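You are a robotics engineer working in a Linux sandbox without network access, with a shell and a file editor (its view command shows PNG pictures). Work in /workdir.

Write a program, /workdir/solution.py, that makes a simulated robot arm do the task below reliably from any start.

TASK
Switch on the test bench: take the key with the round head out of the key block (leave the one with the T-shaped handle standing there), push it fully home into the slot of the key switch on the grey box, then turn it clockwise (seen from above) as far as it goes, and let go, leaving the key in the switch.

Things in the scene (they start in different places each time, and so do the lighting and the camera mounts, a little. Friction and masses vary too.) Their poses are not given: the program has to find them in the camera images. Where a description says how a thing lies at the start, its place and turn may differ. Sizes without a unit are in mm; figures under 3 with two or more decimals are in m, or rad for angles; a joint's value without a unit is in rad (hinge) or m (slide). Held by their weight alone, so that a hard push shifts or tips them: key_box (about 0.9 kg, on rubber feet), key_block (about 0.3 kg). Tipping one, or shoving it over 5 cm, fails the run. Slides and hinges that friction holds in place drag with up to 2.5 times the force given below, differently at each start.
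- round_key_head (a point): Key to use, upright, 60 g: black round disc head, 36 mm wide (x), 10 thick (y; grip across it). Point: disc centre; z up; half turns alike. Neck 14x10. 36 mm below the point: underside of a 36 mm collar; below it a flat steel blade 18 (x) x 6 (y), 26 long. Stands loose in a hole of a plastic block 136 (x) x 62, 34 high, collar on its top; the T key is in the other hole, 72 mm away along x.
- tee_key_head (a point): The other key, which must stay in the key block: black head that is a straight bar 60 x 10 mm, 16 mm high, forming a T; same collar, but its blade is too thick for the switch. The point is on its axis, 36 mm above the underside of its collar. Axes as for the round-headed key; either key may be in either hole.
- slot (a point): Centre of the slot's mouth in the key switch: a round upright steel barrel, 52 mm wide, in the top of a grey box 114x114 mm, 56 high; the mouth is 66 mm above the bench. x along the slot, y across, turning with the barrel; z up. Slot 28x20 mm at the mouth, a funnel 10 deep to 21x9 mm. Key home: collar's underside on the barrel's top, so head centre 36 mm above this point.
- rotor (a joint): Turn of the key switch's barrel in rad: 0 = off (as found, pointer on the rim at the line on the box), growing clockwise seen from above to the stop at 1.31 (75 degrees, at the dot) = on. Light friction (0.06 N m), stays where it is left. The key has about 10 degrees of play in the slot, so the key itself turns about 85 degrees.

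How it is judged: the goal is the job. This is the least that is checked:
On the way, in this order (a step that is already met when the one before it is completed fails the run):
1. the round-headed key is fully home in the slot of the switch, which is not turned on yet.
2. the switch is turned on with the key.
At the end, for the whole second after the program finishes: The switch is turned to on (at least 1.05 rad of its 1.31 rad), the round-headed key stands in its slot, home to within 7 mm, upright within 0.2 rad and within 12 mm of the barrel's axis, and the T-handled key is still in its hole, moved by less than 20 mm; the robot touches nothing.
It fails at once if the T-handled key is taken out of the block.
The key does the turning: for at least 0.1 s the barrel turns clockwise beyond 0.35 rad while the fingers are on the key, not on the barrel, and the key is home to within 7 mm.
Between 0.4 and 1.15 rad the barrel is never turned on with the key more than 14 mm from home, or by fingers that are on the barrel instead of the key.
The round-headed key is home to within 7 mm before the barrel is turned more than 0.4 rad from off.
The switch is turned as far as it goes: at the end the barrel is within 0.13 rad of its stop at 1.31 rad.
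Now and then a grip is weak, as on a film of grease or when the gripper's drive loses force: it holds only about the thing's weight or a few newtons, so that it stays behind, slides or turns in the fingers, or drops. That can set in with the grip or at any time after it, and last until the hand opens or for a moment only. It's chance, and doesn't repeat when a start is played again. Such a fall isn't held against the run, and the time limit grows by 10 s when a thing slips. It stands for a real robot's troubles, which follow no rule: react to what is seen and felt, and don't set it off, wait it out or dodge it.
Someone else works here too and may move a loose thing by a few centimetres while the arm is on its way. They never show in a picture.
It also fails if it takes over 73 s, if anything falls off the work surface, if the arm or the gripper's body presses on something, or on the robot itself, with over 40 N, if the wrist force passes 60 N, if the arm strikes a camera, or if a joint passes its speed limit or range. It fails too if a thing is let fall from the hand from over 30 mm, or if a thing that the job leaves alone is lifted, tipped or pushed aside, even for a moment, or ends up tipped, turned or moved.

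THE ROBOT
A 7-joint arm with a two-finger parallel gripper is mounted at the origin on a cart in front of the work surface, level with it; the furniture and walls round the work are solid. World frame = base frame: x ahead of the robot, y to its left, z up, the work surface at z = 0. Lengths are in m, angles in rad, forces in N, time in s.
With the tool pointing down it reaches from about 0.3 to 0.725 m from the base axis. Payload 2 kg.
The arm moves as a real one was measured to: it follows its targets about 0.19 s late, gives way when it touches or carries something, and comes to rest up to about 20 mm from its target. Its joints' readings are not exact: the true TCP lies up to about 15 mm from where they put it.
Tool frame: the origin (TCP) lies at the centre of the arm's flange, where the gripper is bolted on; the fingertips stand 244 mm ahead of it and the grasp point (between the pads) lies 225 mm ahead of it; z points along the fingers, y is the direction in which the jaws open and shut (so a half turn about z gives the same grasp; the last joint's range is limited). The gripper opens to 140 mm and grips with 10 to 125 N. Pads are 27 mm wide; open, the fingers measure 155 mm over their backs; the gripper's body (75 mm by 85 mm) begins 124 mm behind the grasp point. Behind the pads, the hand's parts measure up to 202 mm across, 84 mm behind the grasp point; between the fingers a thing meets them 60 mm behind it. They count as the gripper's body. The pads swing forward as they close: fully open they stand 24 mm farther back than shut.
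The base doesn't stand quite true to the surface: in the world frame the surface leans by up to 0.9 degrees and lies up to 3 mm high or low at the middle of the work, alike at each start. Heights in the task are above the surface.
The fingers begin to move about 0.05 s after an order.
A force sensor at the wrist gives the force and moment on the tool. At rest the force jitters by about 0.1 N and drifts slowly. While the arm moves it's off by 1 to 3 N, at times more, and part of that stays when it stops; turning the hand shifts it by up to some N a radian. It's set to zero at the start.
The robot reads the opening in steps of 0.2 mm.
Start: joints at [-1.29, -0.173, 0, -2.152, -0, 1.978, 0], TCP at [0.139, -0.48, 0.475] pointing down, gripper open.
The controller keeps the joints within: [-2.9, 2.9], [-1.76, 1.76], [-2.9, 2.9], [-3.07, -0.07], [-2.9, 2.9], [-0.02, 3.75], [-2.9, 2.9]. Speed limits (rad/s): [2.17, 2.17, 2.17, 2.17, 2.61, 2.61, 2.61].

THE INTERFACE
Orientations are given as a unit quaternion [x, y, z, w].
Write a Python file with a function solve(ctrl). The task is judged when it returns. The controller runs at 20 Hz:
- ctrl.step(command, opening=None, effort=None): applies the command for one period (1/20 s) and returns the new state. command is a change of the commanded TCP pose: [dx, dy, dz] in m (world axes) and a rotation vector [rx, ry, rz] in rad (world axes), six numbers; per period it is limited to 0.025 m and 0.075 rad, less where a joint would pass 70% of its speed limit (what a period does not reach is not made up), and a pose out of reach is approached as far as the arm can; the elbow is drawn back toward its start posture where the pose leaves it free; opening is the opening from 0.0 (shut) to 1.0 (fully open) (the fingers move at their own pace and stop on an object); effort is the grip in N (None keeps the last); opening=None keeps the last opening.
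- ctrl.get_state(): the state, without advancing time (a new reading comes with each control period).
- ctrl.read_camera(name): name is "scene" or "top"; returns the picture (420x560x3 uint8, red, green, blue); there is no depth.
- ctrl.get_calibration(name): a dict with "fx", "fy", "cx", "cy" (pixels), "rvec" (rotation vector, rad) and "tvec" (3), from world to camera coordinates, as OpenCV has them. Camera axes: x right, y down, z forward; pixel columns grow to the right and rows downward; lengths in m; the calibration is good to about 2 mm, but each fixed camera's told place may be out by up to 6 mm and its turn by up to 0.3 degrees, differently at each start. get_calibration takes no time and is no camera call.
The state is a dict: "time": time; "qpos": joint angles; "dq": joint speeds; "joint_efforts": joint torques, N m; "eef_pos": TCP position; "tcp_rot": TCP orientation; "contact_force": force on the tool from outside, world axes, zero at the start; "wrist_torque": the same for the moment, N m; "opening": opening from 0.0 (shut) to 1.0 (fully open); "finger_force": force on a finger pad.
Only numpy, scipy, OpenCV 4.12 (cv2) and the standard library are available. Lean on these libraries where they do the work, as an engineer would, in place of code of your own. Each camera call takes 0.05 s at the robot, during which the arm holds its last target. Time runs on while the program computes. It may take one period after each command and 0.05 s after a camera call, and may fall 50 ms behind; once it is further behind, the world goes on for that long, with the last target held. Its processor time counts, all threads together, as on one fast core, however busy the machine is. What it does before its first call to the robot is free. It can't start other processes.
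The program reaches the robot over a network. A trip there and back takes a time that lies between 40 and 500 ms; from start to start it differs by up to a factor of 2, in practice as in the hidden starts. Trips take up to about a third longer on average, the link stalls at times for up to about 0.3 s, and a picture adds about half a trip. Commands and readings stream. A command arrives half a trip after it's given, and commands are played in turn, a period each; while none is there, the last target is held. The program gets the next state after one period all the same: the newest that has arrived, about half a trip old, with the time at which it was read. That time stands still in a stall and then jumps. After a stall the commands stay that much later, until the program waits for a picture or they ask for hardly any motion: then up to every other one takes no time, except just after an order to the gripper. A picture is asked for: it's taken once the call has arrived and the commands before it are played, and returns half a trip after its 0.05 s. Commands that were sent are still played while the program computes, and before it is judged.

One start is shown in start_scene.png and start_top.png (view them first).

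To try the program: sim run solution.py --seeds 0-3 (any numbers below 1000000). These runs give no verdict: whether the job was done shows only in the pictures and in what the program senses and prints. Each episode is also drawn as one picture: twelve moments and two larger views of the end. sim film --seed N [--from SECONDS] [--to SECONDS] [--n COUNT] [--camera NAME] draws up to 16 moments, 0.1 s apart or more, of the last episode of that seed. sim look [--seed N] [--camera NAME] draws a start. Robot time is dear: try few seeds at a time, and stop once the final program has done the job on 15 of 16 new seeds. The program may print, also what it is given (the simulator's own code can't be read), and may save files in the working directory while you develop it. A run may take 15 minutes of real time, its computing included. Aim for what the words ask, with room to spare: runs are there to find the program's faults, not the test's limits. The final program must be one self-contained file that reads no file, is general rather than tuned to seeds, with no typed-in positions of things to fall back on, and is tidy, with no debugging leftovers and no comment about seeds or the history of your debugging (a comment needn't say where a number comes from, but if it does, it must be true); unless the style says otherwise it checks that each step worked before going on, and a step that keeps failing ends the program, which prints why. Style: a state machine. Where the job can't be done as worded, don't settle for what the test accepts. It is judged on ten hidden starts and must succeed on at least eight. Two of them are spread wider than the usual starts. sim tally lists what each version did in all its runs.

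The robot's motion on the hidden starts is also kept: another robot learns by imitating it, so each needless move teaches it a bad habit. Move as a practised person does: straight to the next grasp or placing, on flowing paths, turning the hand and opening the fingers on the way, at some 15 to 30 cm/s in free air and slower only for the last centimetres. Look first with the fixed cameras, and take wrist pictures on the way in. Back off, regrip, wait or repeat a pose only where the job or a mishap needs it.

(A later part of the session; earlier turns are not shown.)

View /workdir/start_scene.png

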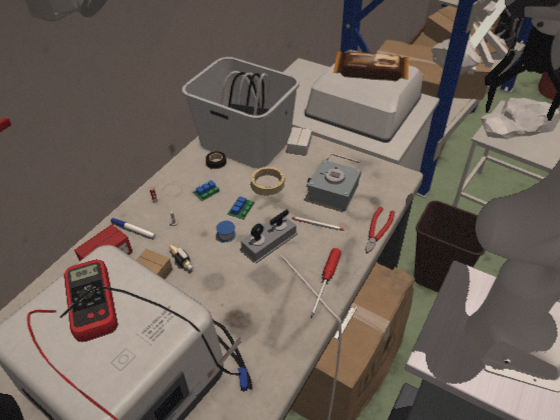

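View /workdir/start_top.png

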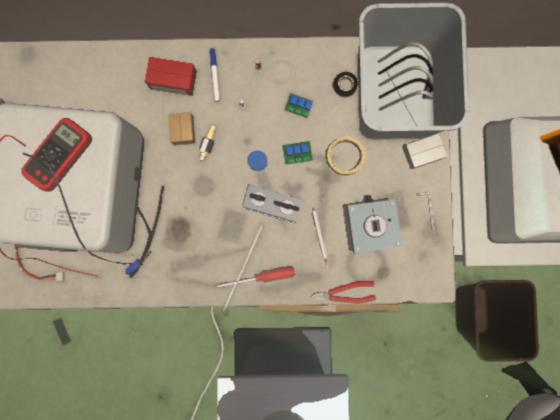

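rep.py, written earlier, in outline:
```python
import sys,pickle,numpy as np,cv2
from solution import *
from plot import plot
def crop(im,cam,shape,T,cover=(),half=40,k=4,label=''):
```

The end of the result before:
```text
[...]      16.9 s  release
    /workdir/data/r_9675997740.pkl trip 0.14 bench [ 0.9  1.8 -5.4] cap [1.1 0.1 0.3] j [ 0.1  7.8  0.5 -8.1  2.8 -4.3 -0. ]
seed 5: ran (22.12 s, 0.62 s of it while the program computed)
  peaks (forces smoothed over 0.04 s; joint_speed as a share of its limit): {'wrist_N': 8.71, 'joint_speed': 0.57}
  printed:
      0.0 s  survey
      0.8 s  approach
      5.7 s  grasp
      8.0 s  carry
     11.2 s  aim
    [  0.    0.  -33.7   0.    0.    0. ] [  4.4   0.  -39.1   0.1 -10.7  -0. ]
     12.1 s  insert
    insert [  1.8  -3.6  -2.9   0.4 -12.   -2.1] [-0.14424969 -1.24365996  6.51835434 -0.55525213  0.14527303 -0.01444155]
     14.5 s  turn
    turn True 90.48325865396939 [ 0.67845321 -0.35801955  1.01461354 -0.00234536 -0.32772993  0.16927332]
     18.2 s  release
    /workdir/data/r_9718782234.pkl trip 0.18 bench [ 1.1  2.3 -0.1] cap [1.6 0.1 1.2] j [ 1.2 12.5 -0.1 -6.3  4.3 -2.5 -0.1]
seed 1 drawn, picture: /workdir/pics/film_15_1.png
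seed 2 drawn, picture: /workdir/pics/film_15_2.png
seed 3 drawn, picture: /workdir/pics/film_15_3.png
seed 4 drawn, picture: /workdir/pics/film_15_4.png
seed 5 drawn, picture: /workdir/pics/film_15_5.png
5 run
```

```bash
cd /workdir; python3 rep.py data/r_9663818274.pkl; cp pics/p.png pics/p0.png; python3 rep.py data/r_9675997740.pkl; sim film --seed 1 --from 8.2 --to 10.6 --n 12
```

View /workdir/pics/p0.png

View /workdir/pics/p.png

View /workdir/pics/film_15_1.png

View /workdir/pics/film_15_4.png

```text
[(0.0, 'survey'), (0.0, 'approach'), (4.0, 'grasp'), (6.300000000000001, 'carry')]
[(0.0, 'survey'), (0.0, 'approach'), (3.45, 'grasp'), (5.6000000000000005, 'carry'), (8.450000000000001, 'aim'), (8.75, 'insert'), (10.9, 'turn'), (14.600000000000001, 'release')]
picture: /workdir/pics/part_0_1.png
```

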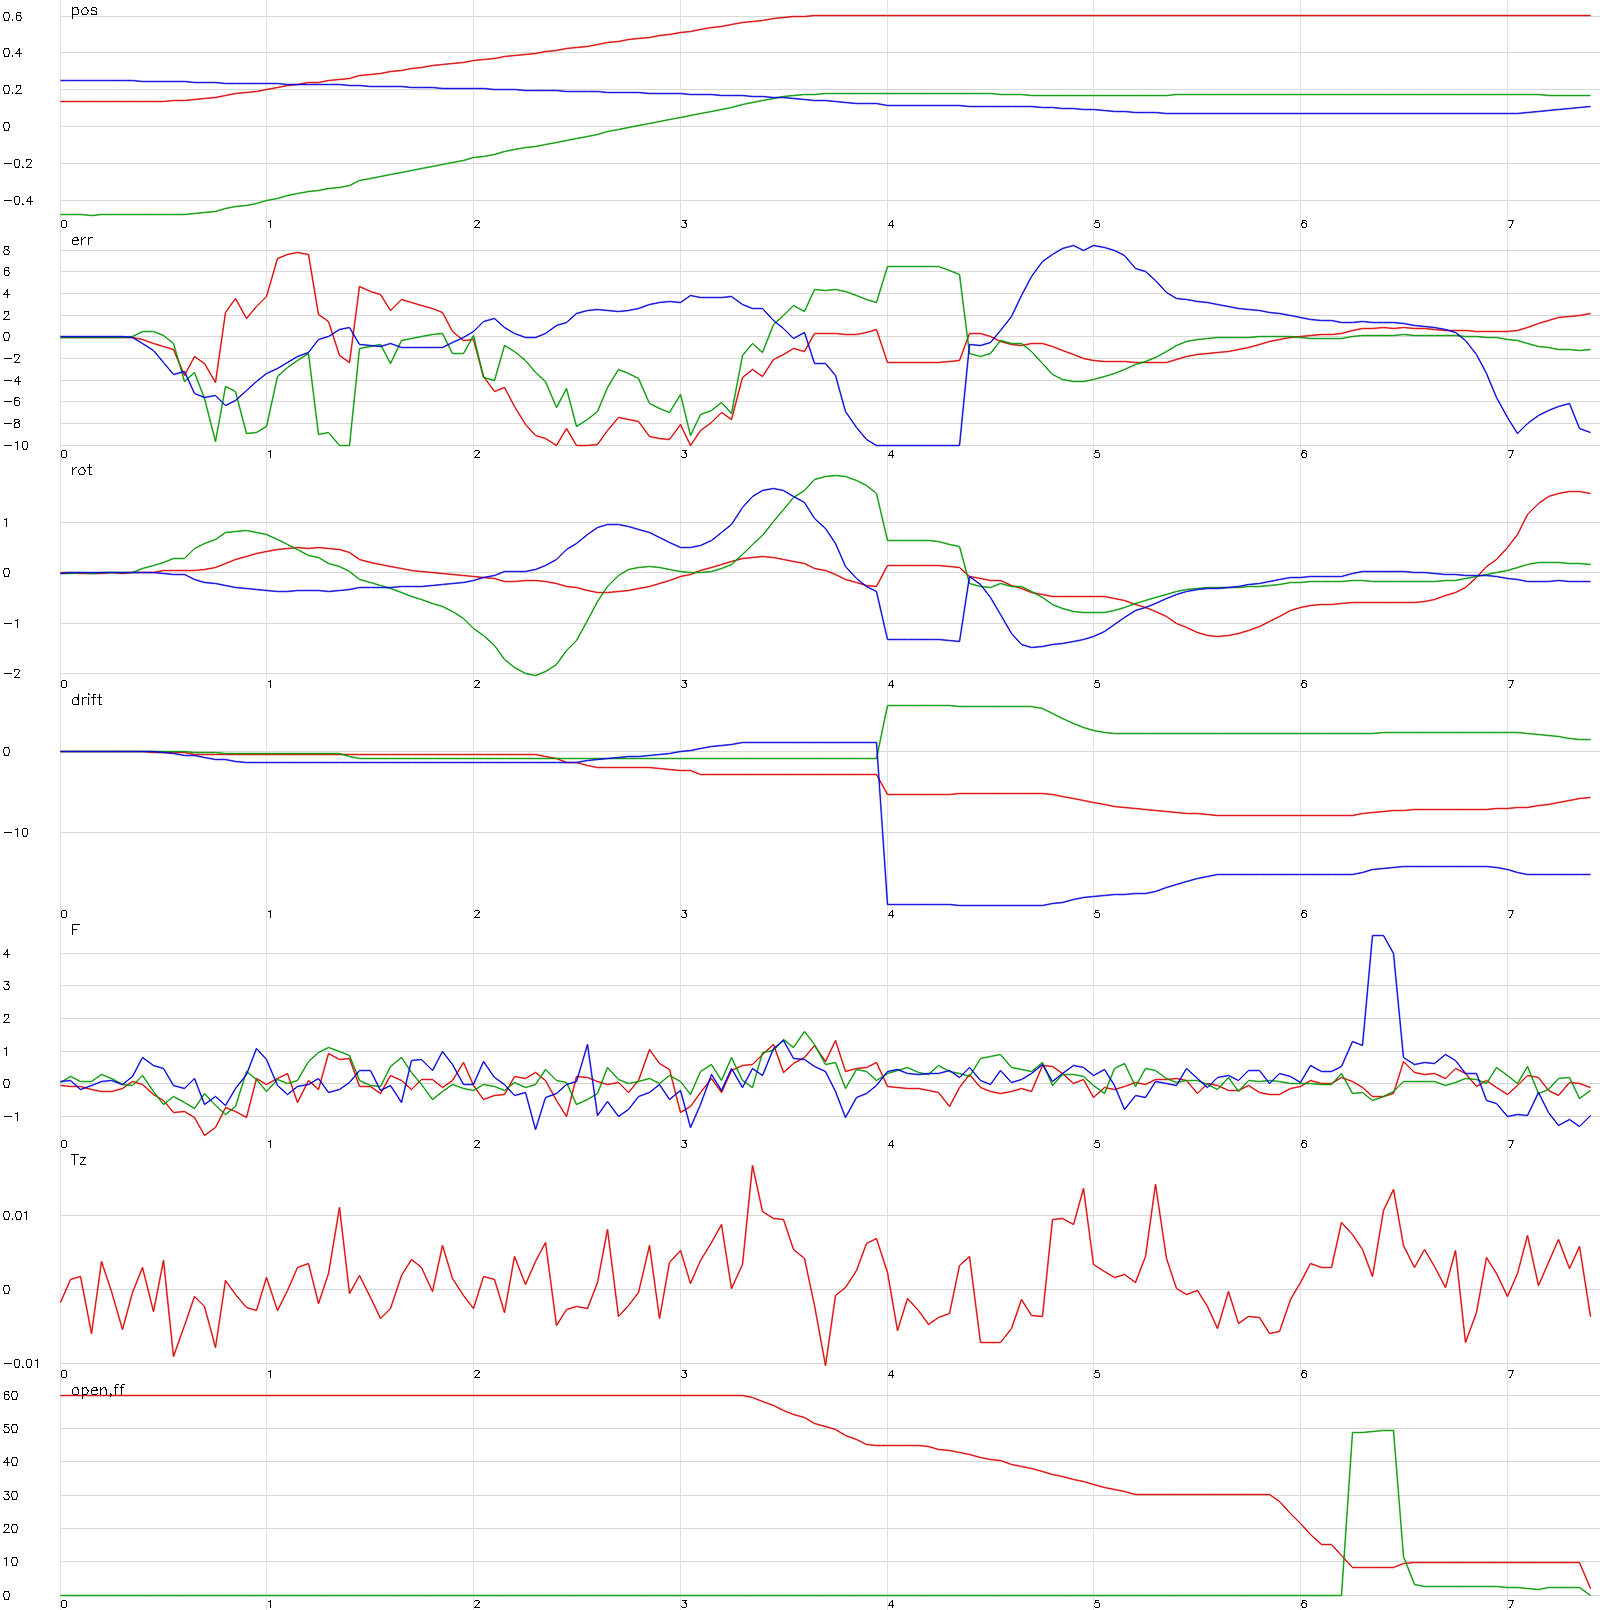

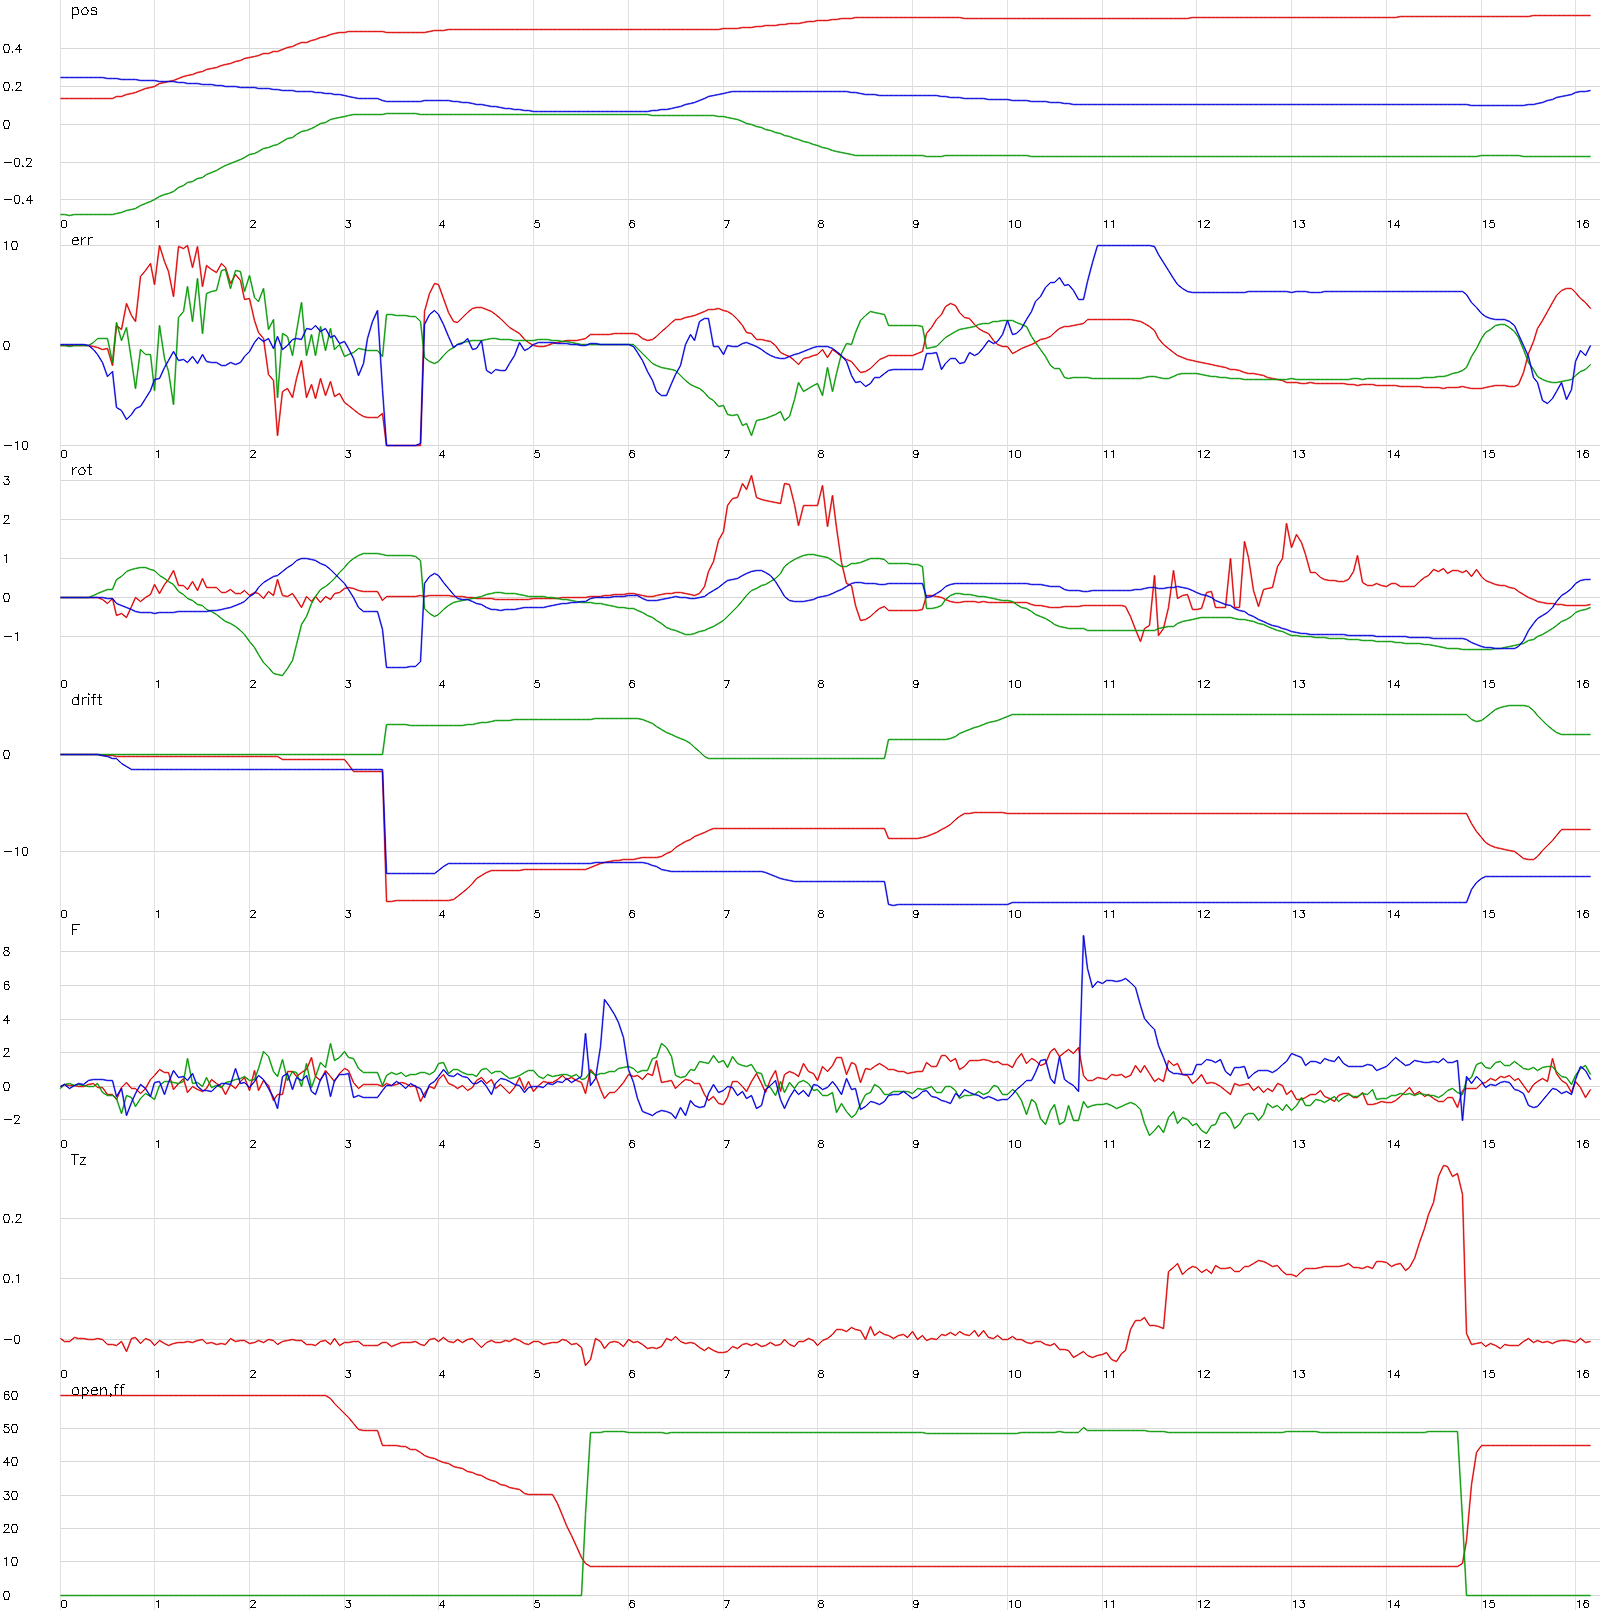

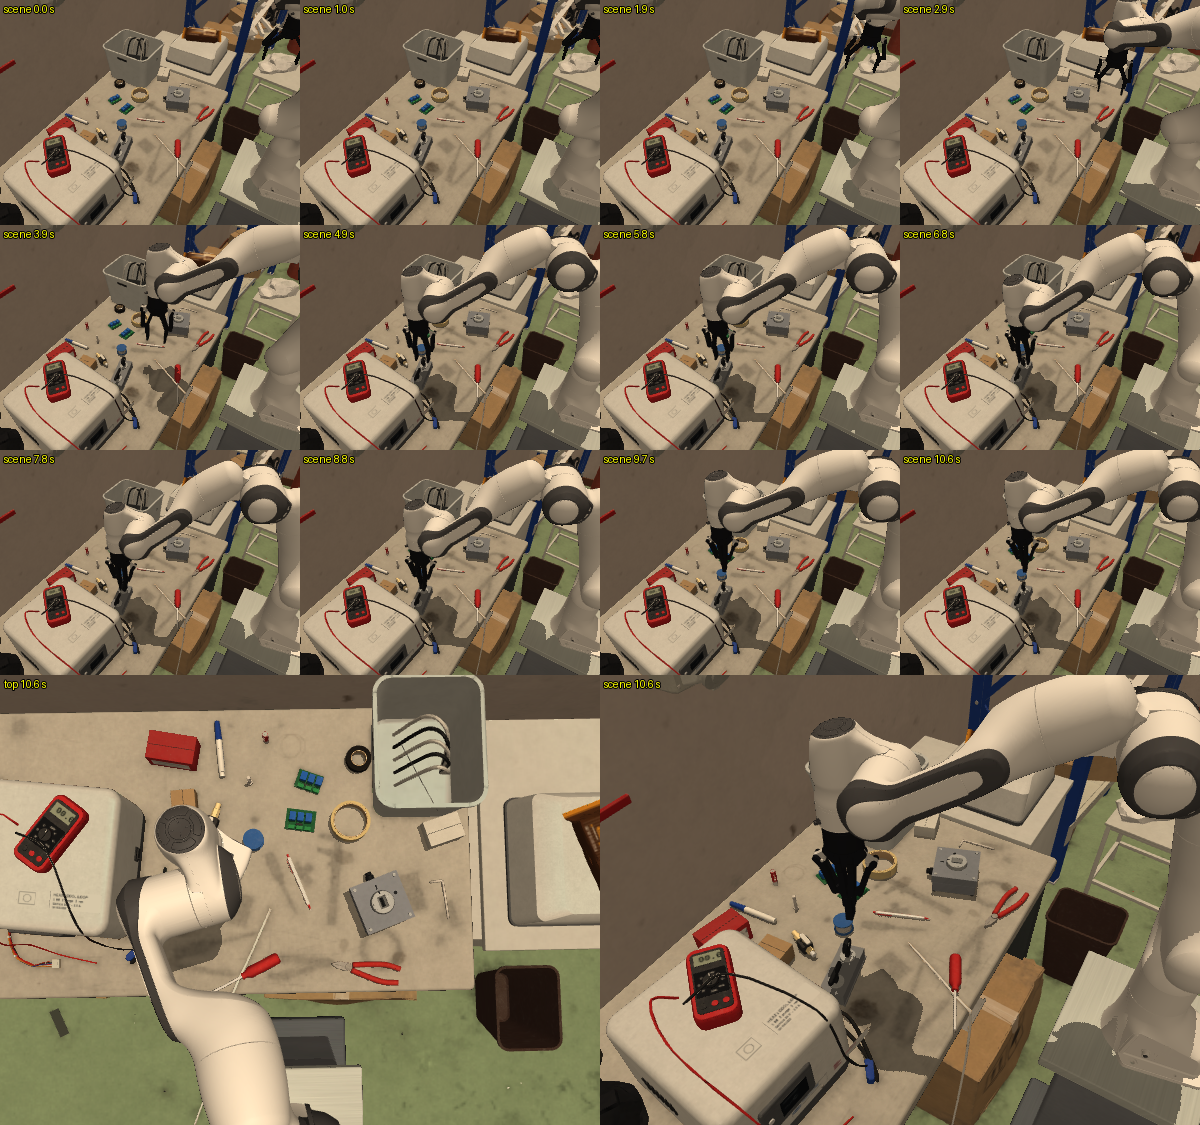

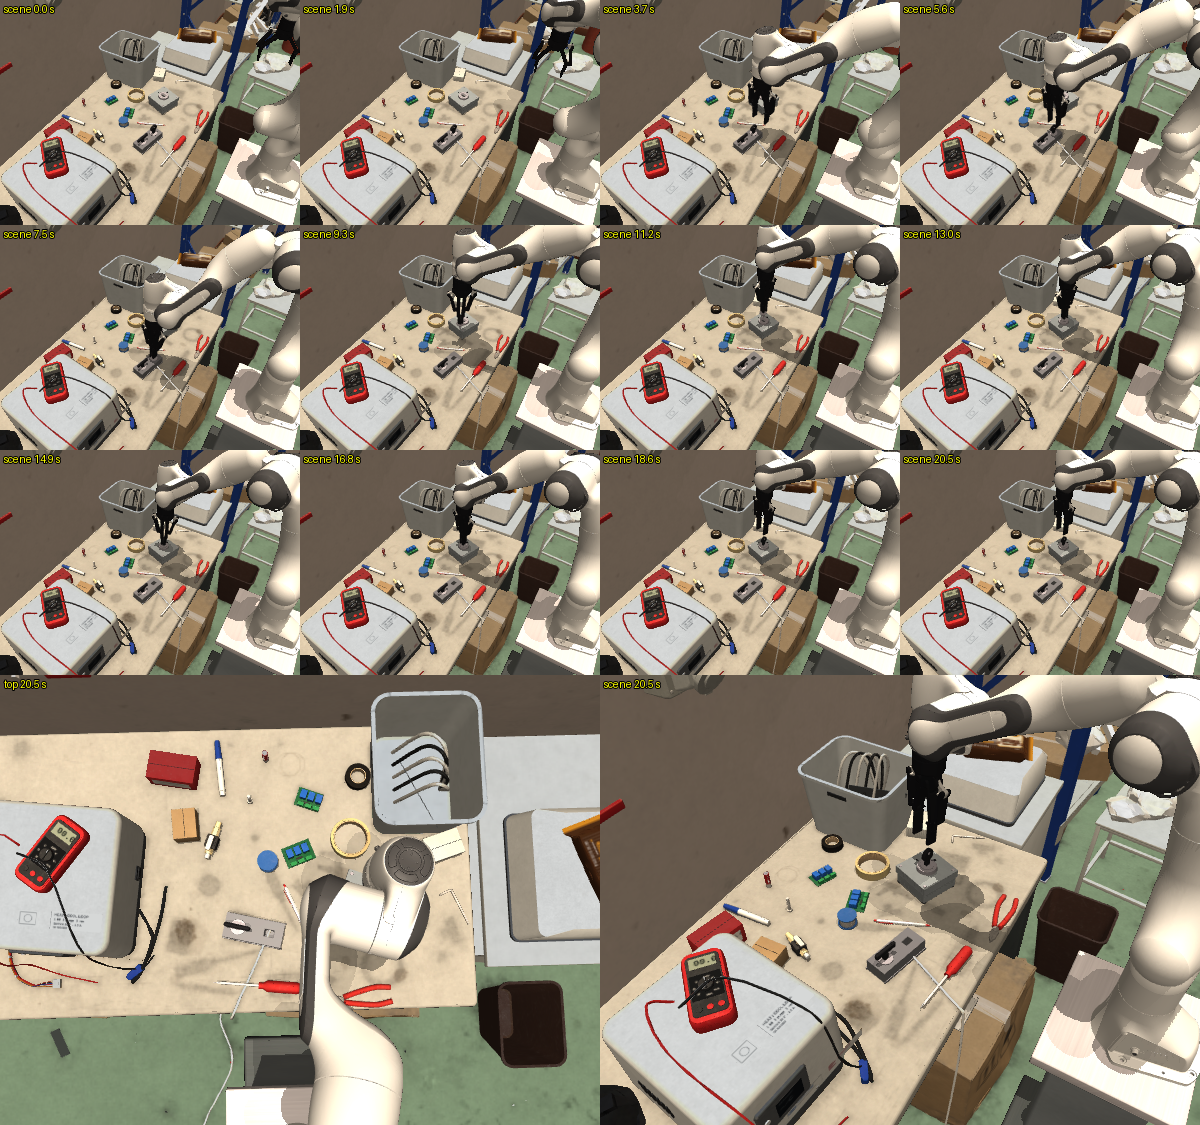

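```bash
cd /workdir; cat > cal.py <<'E'
from rep import *
import glob,os
from scipy.optimize import least_squares
np.set_printoptions(precision=1,suppress=True,linewidth=150)
class Fake:
    def __init__(s,d): s.d=d
    def get_calibration(s,n): return s.d['cal'][n]
    def get_state(s): return s.d['pics'][0]['state']
def extract(fn):
    d=pickle.load(open(fn,'rb'));j=Job(Fake(d));W=j.world;O=[];j.say=lambda t:0
    P=lambda i:Picture(d['pics'][i]['name'],d['pics'][i]['image'],W.camera(d['pics'][i]['name']),d['pics'][i]['state'])
    o0=W.observe;ver={'block':0,'switch':0};p0=W.place;cur=[None]
    def place(name,s): ver[name]+=1;cur[0]=name;p0(name,s);cur[0]=None
    def observe(pic,model,seen,point=(0,0,0),noise=.4):
        kind=cur[0] or('cap' if noise>.45 else 'fin')
        O.append(dict(kind=kind,cam=pic.name,q=pic.state['qpos'],px=pic.camera.project(apply(seen,point)),v=ver.get(kind),yaw=W.yaw.get(kind),xy=seen[:2,3]));return o0(pic,model,seen,point,noise)
    W.place,W.observe=place,observe
    j.arm.look=lambda *a,**k:[P(0),P(1)]
    j.survey();sc=P(3);j.see_hand(P(2),sc);j.see_again(sc,'block',BLOCK)
    ev=[(i,t) for i,t in d['ev']];names=[t for _,t in ev]
    if 'turn' in names and names.count('carry')==1 and names.count('aim')==1 and names.count('approach')==1 and names.count('insert')==1:
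        at=dict((t,i) for i,t in ev);j.see_cap(P(4));sc=P(5);j.in_hand=pose((0,0,-.033));K=j.see_held_key(sc);j.see_again(sc,'switch',SWITCH)
        O.append(dict(kind='key',cam='scene',q=sc.state['qpos'],px=sc.camera.project((W.hand(sc.state['qpos'])@K)[:3,3])))
        O.append(dict(kind='grasp',q=d['log'][at['carry']-1]['qpos'],v=ver['block']))
        O.append(dict(kind='home',q=d['log'][at['turn']+2]['qpos'],v=ver['switch']))
        O.append(dict(kind='home',q=d['log'][at['release']-8]['qpos'],v=ver['switch']))
    return dict(cal=d['cal'],O=O,fn=fn)
R=[]
for fn in sorted(glob.glob('data/r_*.pkl'))[1:]:
    c=fn.replace('r_','o_')
    if not os.path.exists(c):
        try: pickle.dump(extract(fn),open(c,'wb'))
        except Exception as e: print(fn,e);continue
    R.append(pickle.load(open(c,'rb')))
U={}
for r in R:
    k=tuple(r['cal']['top']['tvec'])
    if k not in U or len(r['O'])>=len(U[k]['O']):U[k]=r
R=list(U.values());print(len(R),'starts',sum(o['kind']=='key' for r in R for o in r['O']),'complete')
SJ=float(sys.argv[1]) if len(sys.argv)>1 else .002
GS=np.r_[[.001]*3,[.001]*3,[.001]*3,[.001]*3,[.01]*7,[.002]*3,[.006,.001,.006],[.002,.009,.009],[.002,.002]]
LS=np.r_[([.0028]*3+[.0023]*3)*2,[SJ]*7,[.05]*8,[.01,.01]]
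def res(r,g,l,show=False):
    g=g*GS;l=l*LS;W=World({n:Camera.told(c) for n,c in r['cal'].items()})
    W.told['top'].focal=W.told['top'].focal*(1+g[28]);W.told['scene'].focal=W.told['scene'].focal*(1+g[29])
    W.x[:28]=g[:28];W.x[:19]+=l[:19];out=[];base={}
    def thing(n,v):
        i=19+(n=='switch')*4+min(v-1,1)*2;xy,yaw=base[n,v];W.x[W.at[n]]=xy+l[i:i+2];W.yaw[n]=yaw;return W.thing(n)
    K=np.array([l[27],0,-.033+l[28]])
    for o in r['O']:
        k=o['kind']
        if k in('block','switch'):
            base.setdefault((k,o['v']),(o['xy'],o['yaw']));e=(W.camera(o['cam']).project(apply(thing(k,o['v']),W.MIDDLES[k]))-o['px'])/.3
        elif k in('cap','fin','key'):
            p=W.cap(o['q'])[:3,3] if k=='cap' else apply(W.hand(o['q']),K if k=='key' else(0,0,0));e=(W.camera(o['cam']).project(p)-o['px'])/.4
        else:
            T=thing('block' if k=='grasp' else 'switch',o['v']);H=W.hand(o['q']);e=(apply(H,K)-T[:3,3])@H[:3,:3]/(np.array([1,2,.6] if k=='grasp' else[1.3,1.3,.6])*MM)
        if show: print(k[:3],e,end=' ')
        out.append(e)
    if show: print('\n   K',K*1e3,'j',l[12:19]*1e3)
    return np.concatenate(out)
ng,nl=len(GS),len(LS);g=np.zeros(ng);L=np.zeros((len(R),nl))
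for it in range(3):
    rows=[];rs=[];N=ng+nl*len(R)
    for i,r in enumerate(R):
        e=res(r,g,L[i]);J=np.zeros((len(e),N))
        for a in range(ng):J[:,a]=(res(r,g+1e-3*np.eye(ng)[a],L[i])-e)/1e-3
        for a in range(nl):J[:,ng+i*nl+a]=(res(r,g,L[i]+1e-3*np.eye(nl)[a])-e)/1e-3
        w=1/np.sqrt(1+(e/3)**2) if it else np.ones(len(e));rows.append(J*w[:,None]);rs.append(e*w)
    J=np.vstack(rows);e=np.concatenate(rs);x=np.r_[g,L.ravel()];A=J.T@J+np.eye(N);x=x-np.linalg.solve(A,J.T@e+x);g=x[:ng];L=x[ng:].reshape(len(R),nl)
for i,r in enumerate(R): res(r,g,L[i],True)
e=np.concatenate([res(r,g,L[i]) for i,r in enumerate(R)])
print('n',len(e),'chi',e@e,'prior',x@x,'-2logev',e@e+x@x+np.linalg.slogdet(A)[1])
sd=np.sqrt(np.diag(np.linalg.inv(A))[:ng])*GS*1e3;G=g*GS*1e3
for n,s in dict(top=slice(0,6),scene=slice(6,12),joints=slice(12,19),flange=slice(19,22),cap=slice(22,25),bench=slice(25,28),focal=slice(28,30)).items():print(n,G[s],'+-',sd[s])
E
python3 cal.py .002; python3 cal.py .0005 | grep logev;  python3 cal.py .005 | grep logev
```

```text
6 starts 4 complete
swi [-0.1  0.4] swi [-0.3 -0.4] blo [ 0.4 -0.3] blo [-0.   0.3] cap [-0.1  0.5] cap [-0.1 -0.1] fin [-0.2  0.2] cap [-0.2 -0.3] swi [-0.1 -1. ] key [0.9 0.8] gra [ 0.3  0.6 -1.3] hom [0.2 0.1 0.4] hom [0.7 0.6 1.1] 
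   K [ -0.    0.  -37.7] j [-0.1 -0.4  0.3  0.2  1.1 -0.  -0. ]
swi [-0.1  0.2] swi [-0.1 -0.3] blo [ 0.2 -0.1] blo [-0.   0.3] cap [ 0.  -0.2] cap [ 0.1 -0.4] fin [0.1 0.4] 
   K [  0.   0. -33.] j [ 0.6 -0.   0.4 -0.1 -0.5  0.2  0. ]
swi [-0.3 -0.1] swi [ 0.3 -0.5] blo [-0.1 -0.2] blo [0.1 0.1] cap [-0.   0.2] cap [-0.1 -0.4] fin [-0.2 -0.1] cap [0.3 0.2] swi [0.5 0.4] key [-0.6  0.8] gra [-0.3  0.   1. ] hom [-0.4  0.4 -0.6] hom [ 0.3 -0.6  0.1] 
   K [  1.8   0.  -33.4] j [ 0.5  0.4  0.2 -0.5 -0.8  0.2  0. ]
swi [-0.4  0. ] swi [ 0.1 -0.6] blo [ 0.1 -0.4] blo [0.3 0.3] cap [0.3 0.6] cap [-0.5  0.7] fin [-0.3 -0.5] 
   K [  0.   0. -33.] j [-0.3  0.1 -0.4  0.2  0.6 -0.5 -0. ]
swi [-0.1 -0.3] swi [ 0.2 -0.1] blo [-0.3  0.4] blo [ 0.1 -0.9] cap [0.6 0.7] cap [0.2 0.4] fin [-1.3  0.1] cap [-0.1 -1.1] key [0.5 0.7] gra [ 0.6 -0.2 -0.8] hom [-0.1  0.3  0.4] hom [0.1 0.4 0.7] 
   K [  3.3   0.  -34.8] j [-0.4 -0.7 -0.1  0.2 -0.2 -0.1  0. ]
swi [-0.3  0.3] swi [ 0.1 -0.5] blo [0.6 0.2] blo [-0.3  0.1] cap [-0.8  0. ] cap [0.8 0.1] fin [-0.6  0.1] cap [ 0.4 -0.5] key [0.2 0.5] gra [ 0.4  0.4 -0.4] hom [-0.5  0.2 -0.1] hom [0.4 0.1 0.7] 
   K [ -0.1   0.  -37.1] j [-0.3  1.1 -0.3 -0.3  0.3  0.1 -0. ]
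n 140 chi 28.429277846195543 prior 34.60754553224193 -2logev 551.6764210448267
top [ 0.  -0.2  0.1 -0.1  0.1 -0.4] +- [0.9 0.9 1.  0.9 0.9 0.9]
scene [-0.1  0.1 -0.1  0.2  0.1  0.4] +- [0.9 0.9 1.  0.9 0.9 0.9]
joints [ 1.9 11.7  3.5 -5.6 12.5 -2.9  0.1] +- [ 4.6  3.   4.7  5.   3.7  6.6 10. ]
flange [ 0.1  0.4 -0.4] +- [1.4 1.3 1.6]
cap [1.9 0.5 3.2] +- [1.4 0.9 1.3]
bench [ 0.1  3.1 -6.8] +- [1.4 4.2 1.3]
focal [ 0.4 -0.6] +- [1.7 1.7]
n 140 chi 30.93295244664431 prior 35.03858570446144 -2logev 544.0388770185403
n 140 chi 25.995909300228114 prior 32.90405699386459 -2logev 569.7799169837806
```

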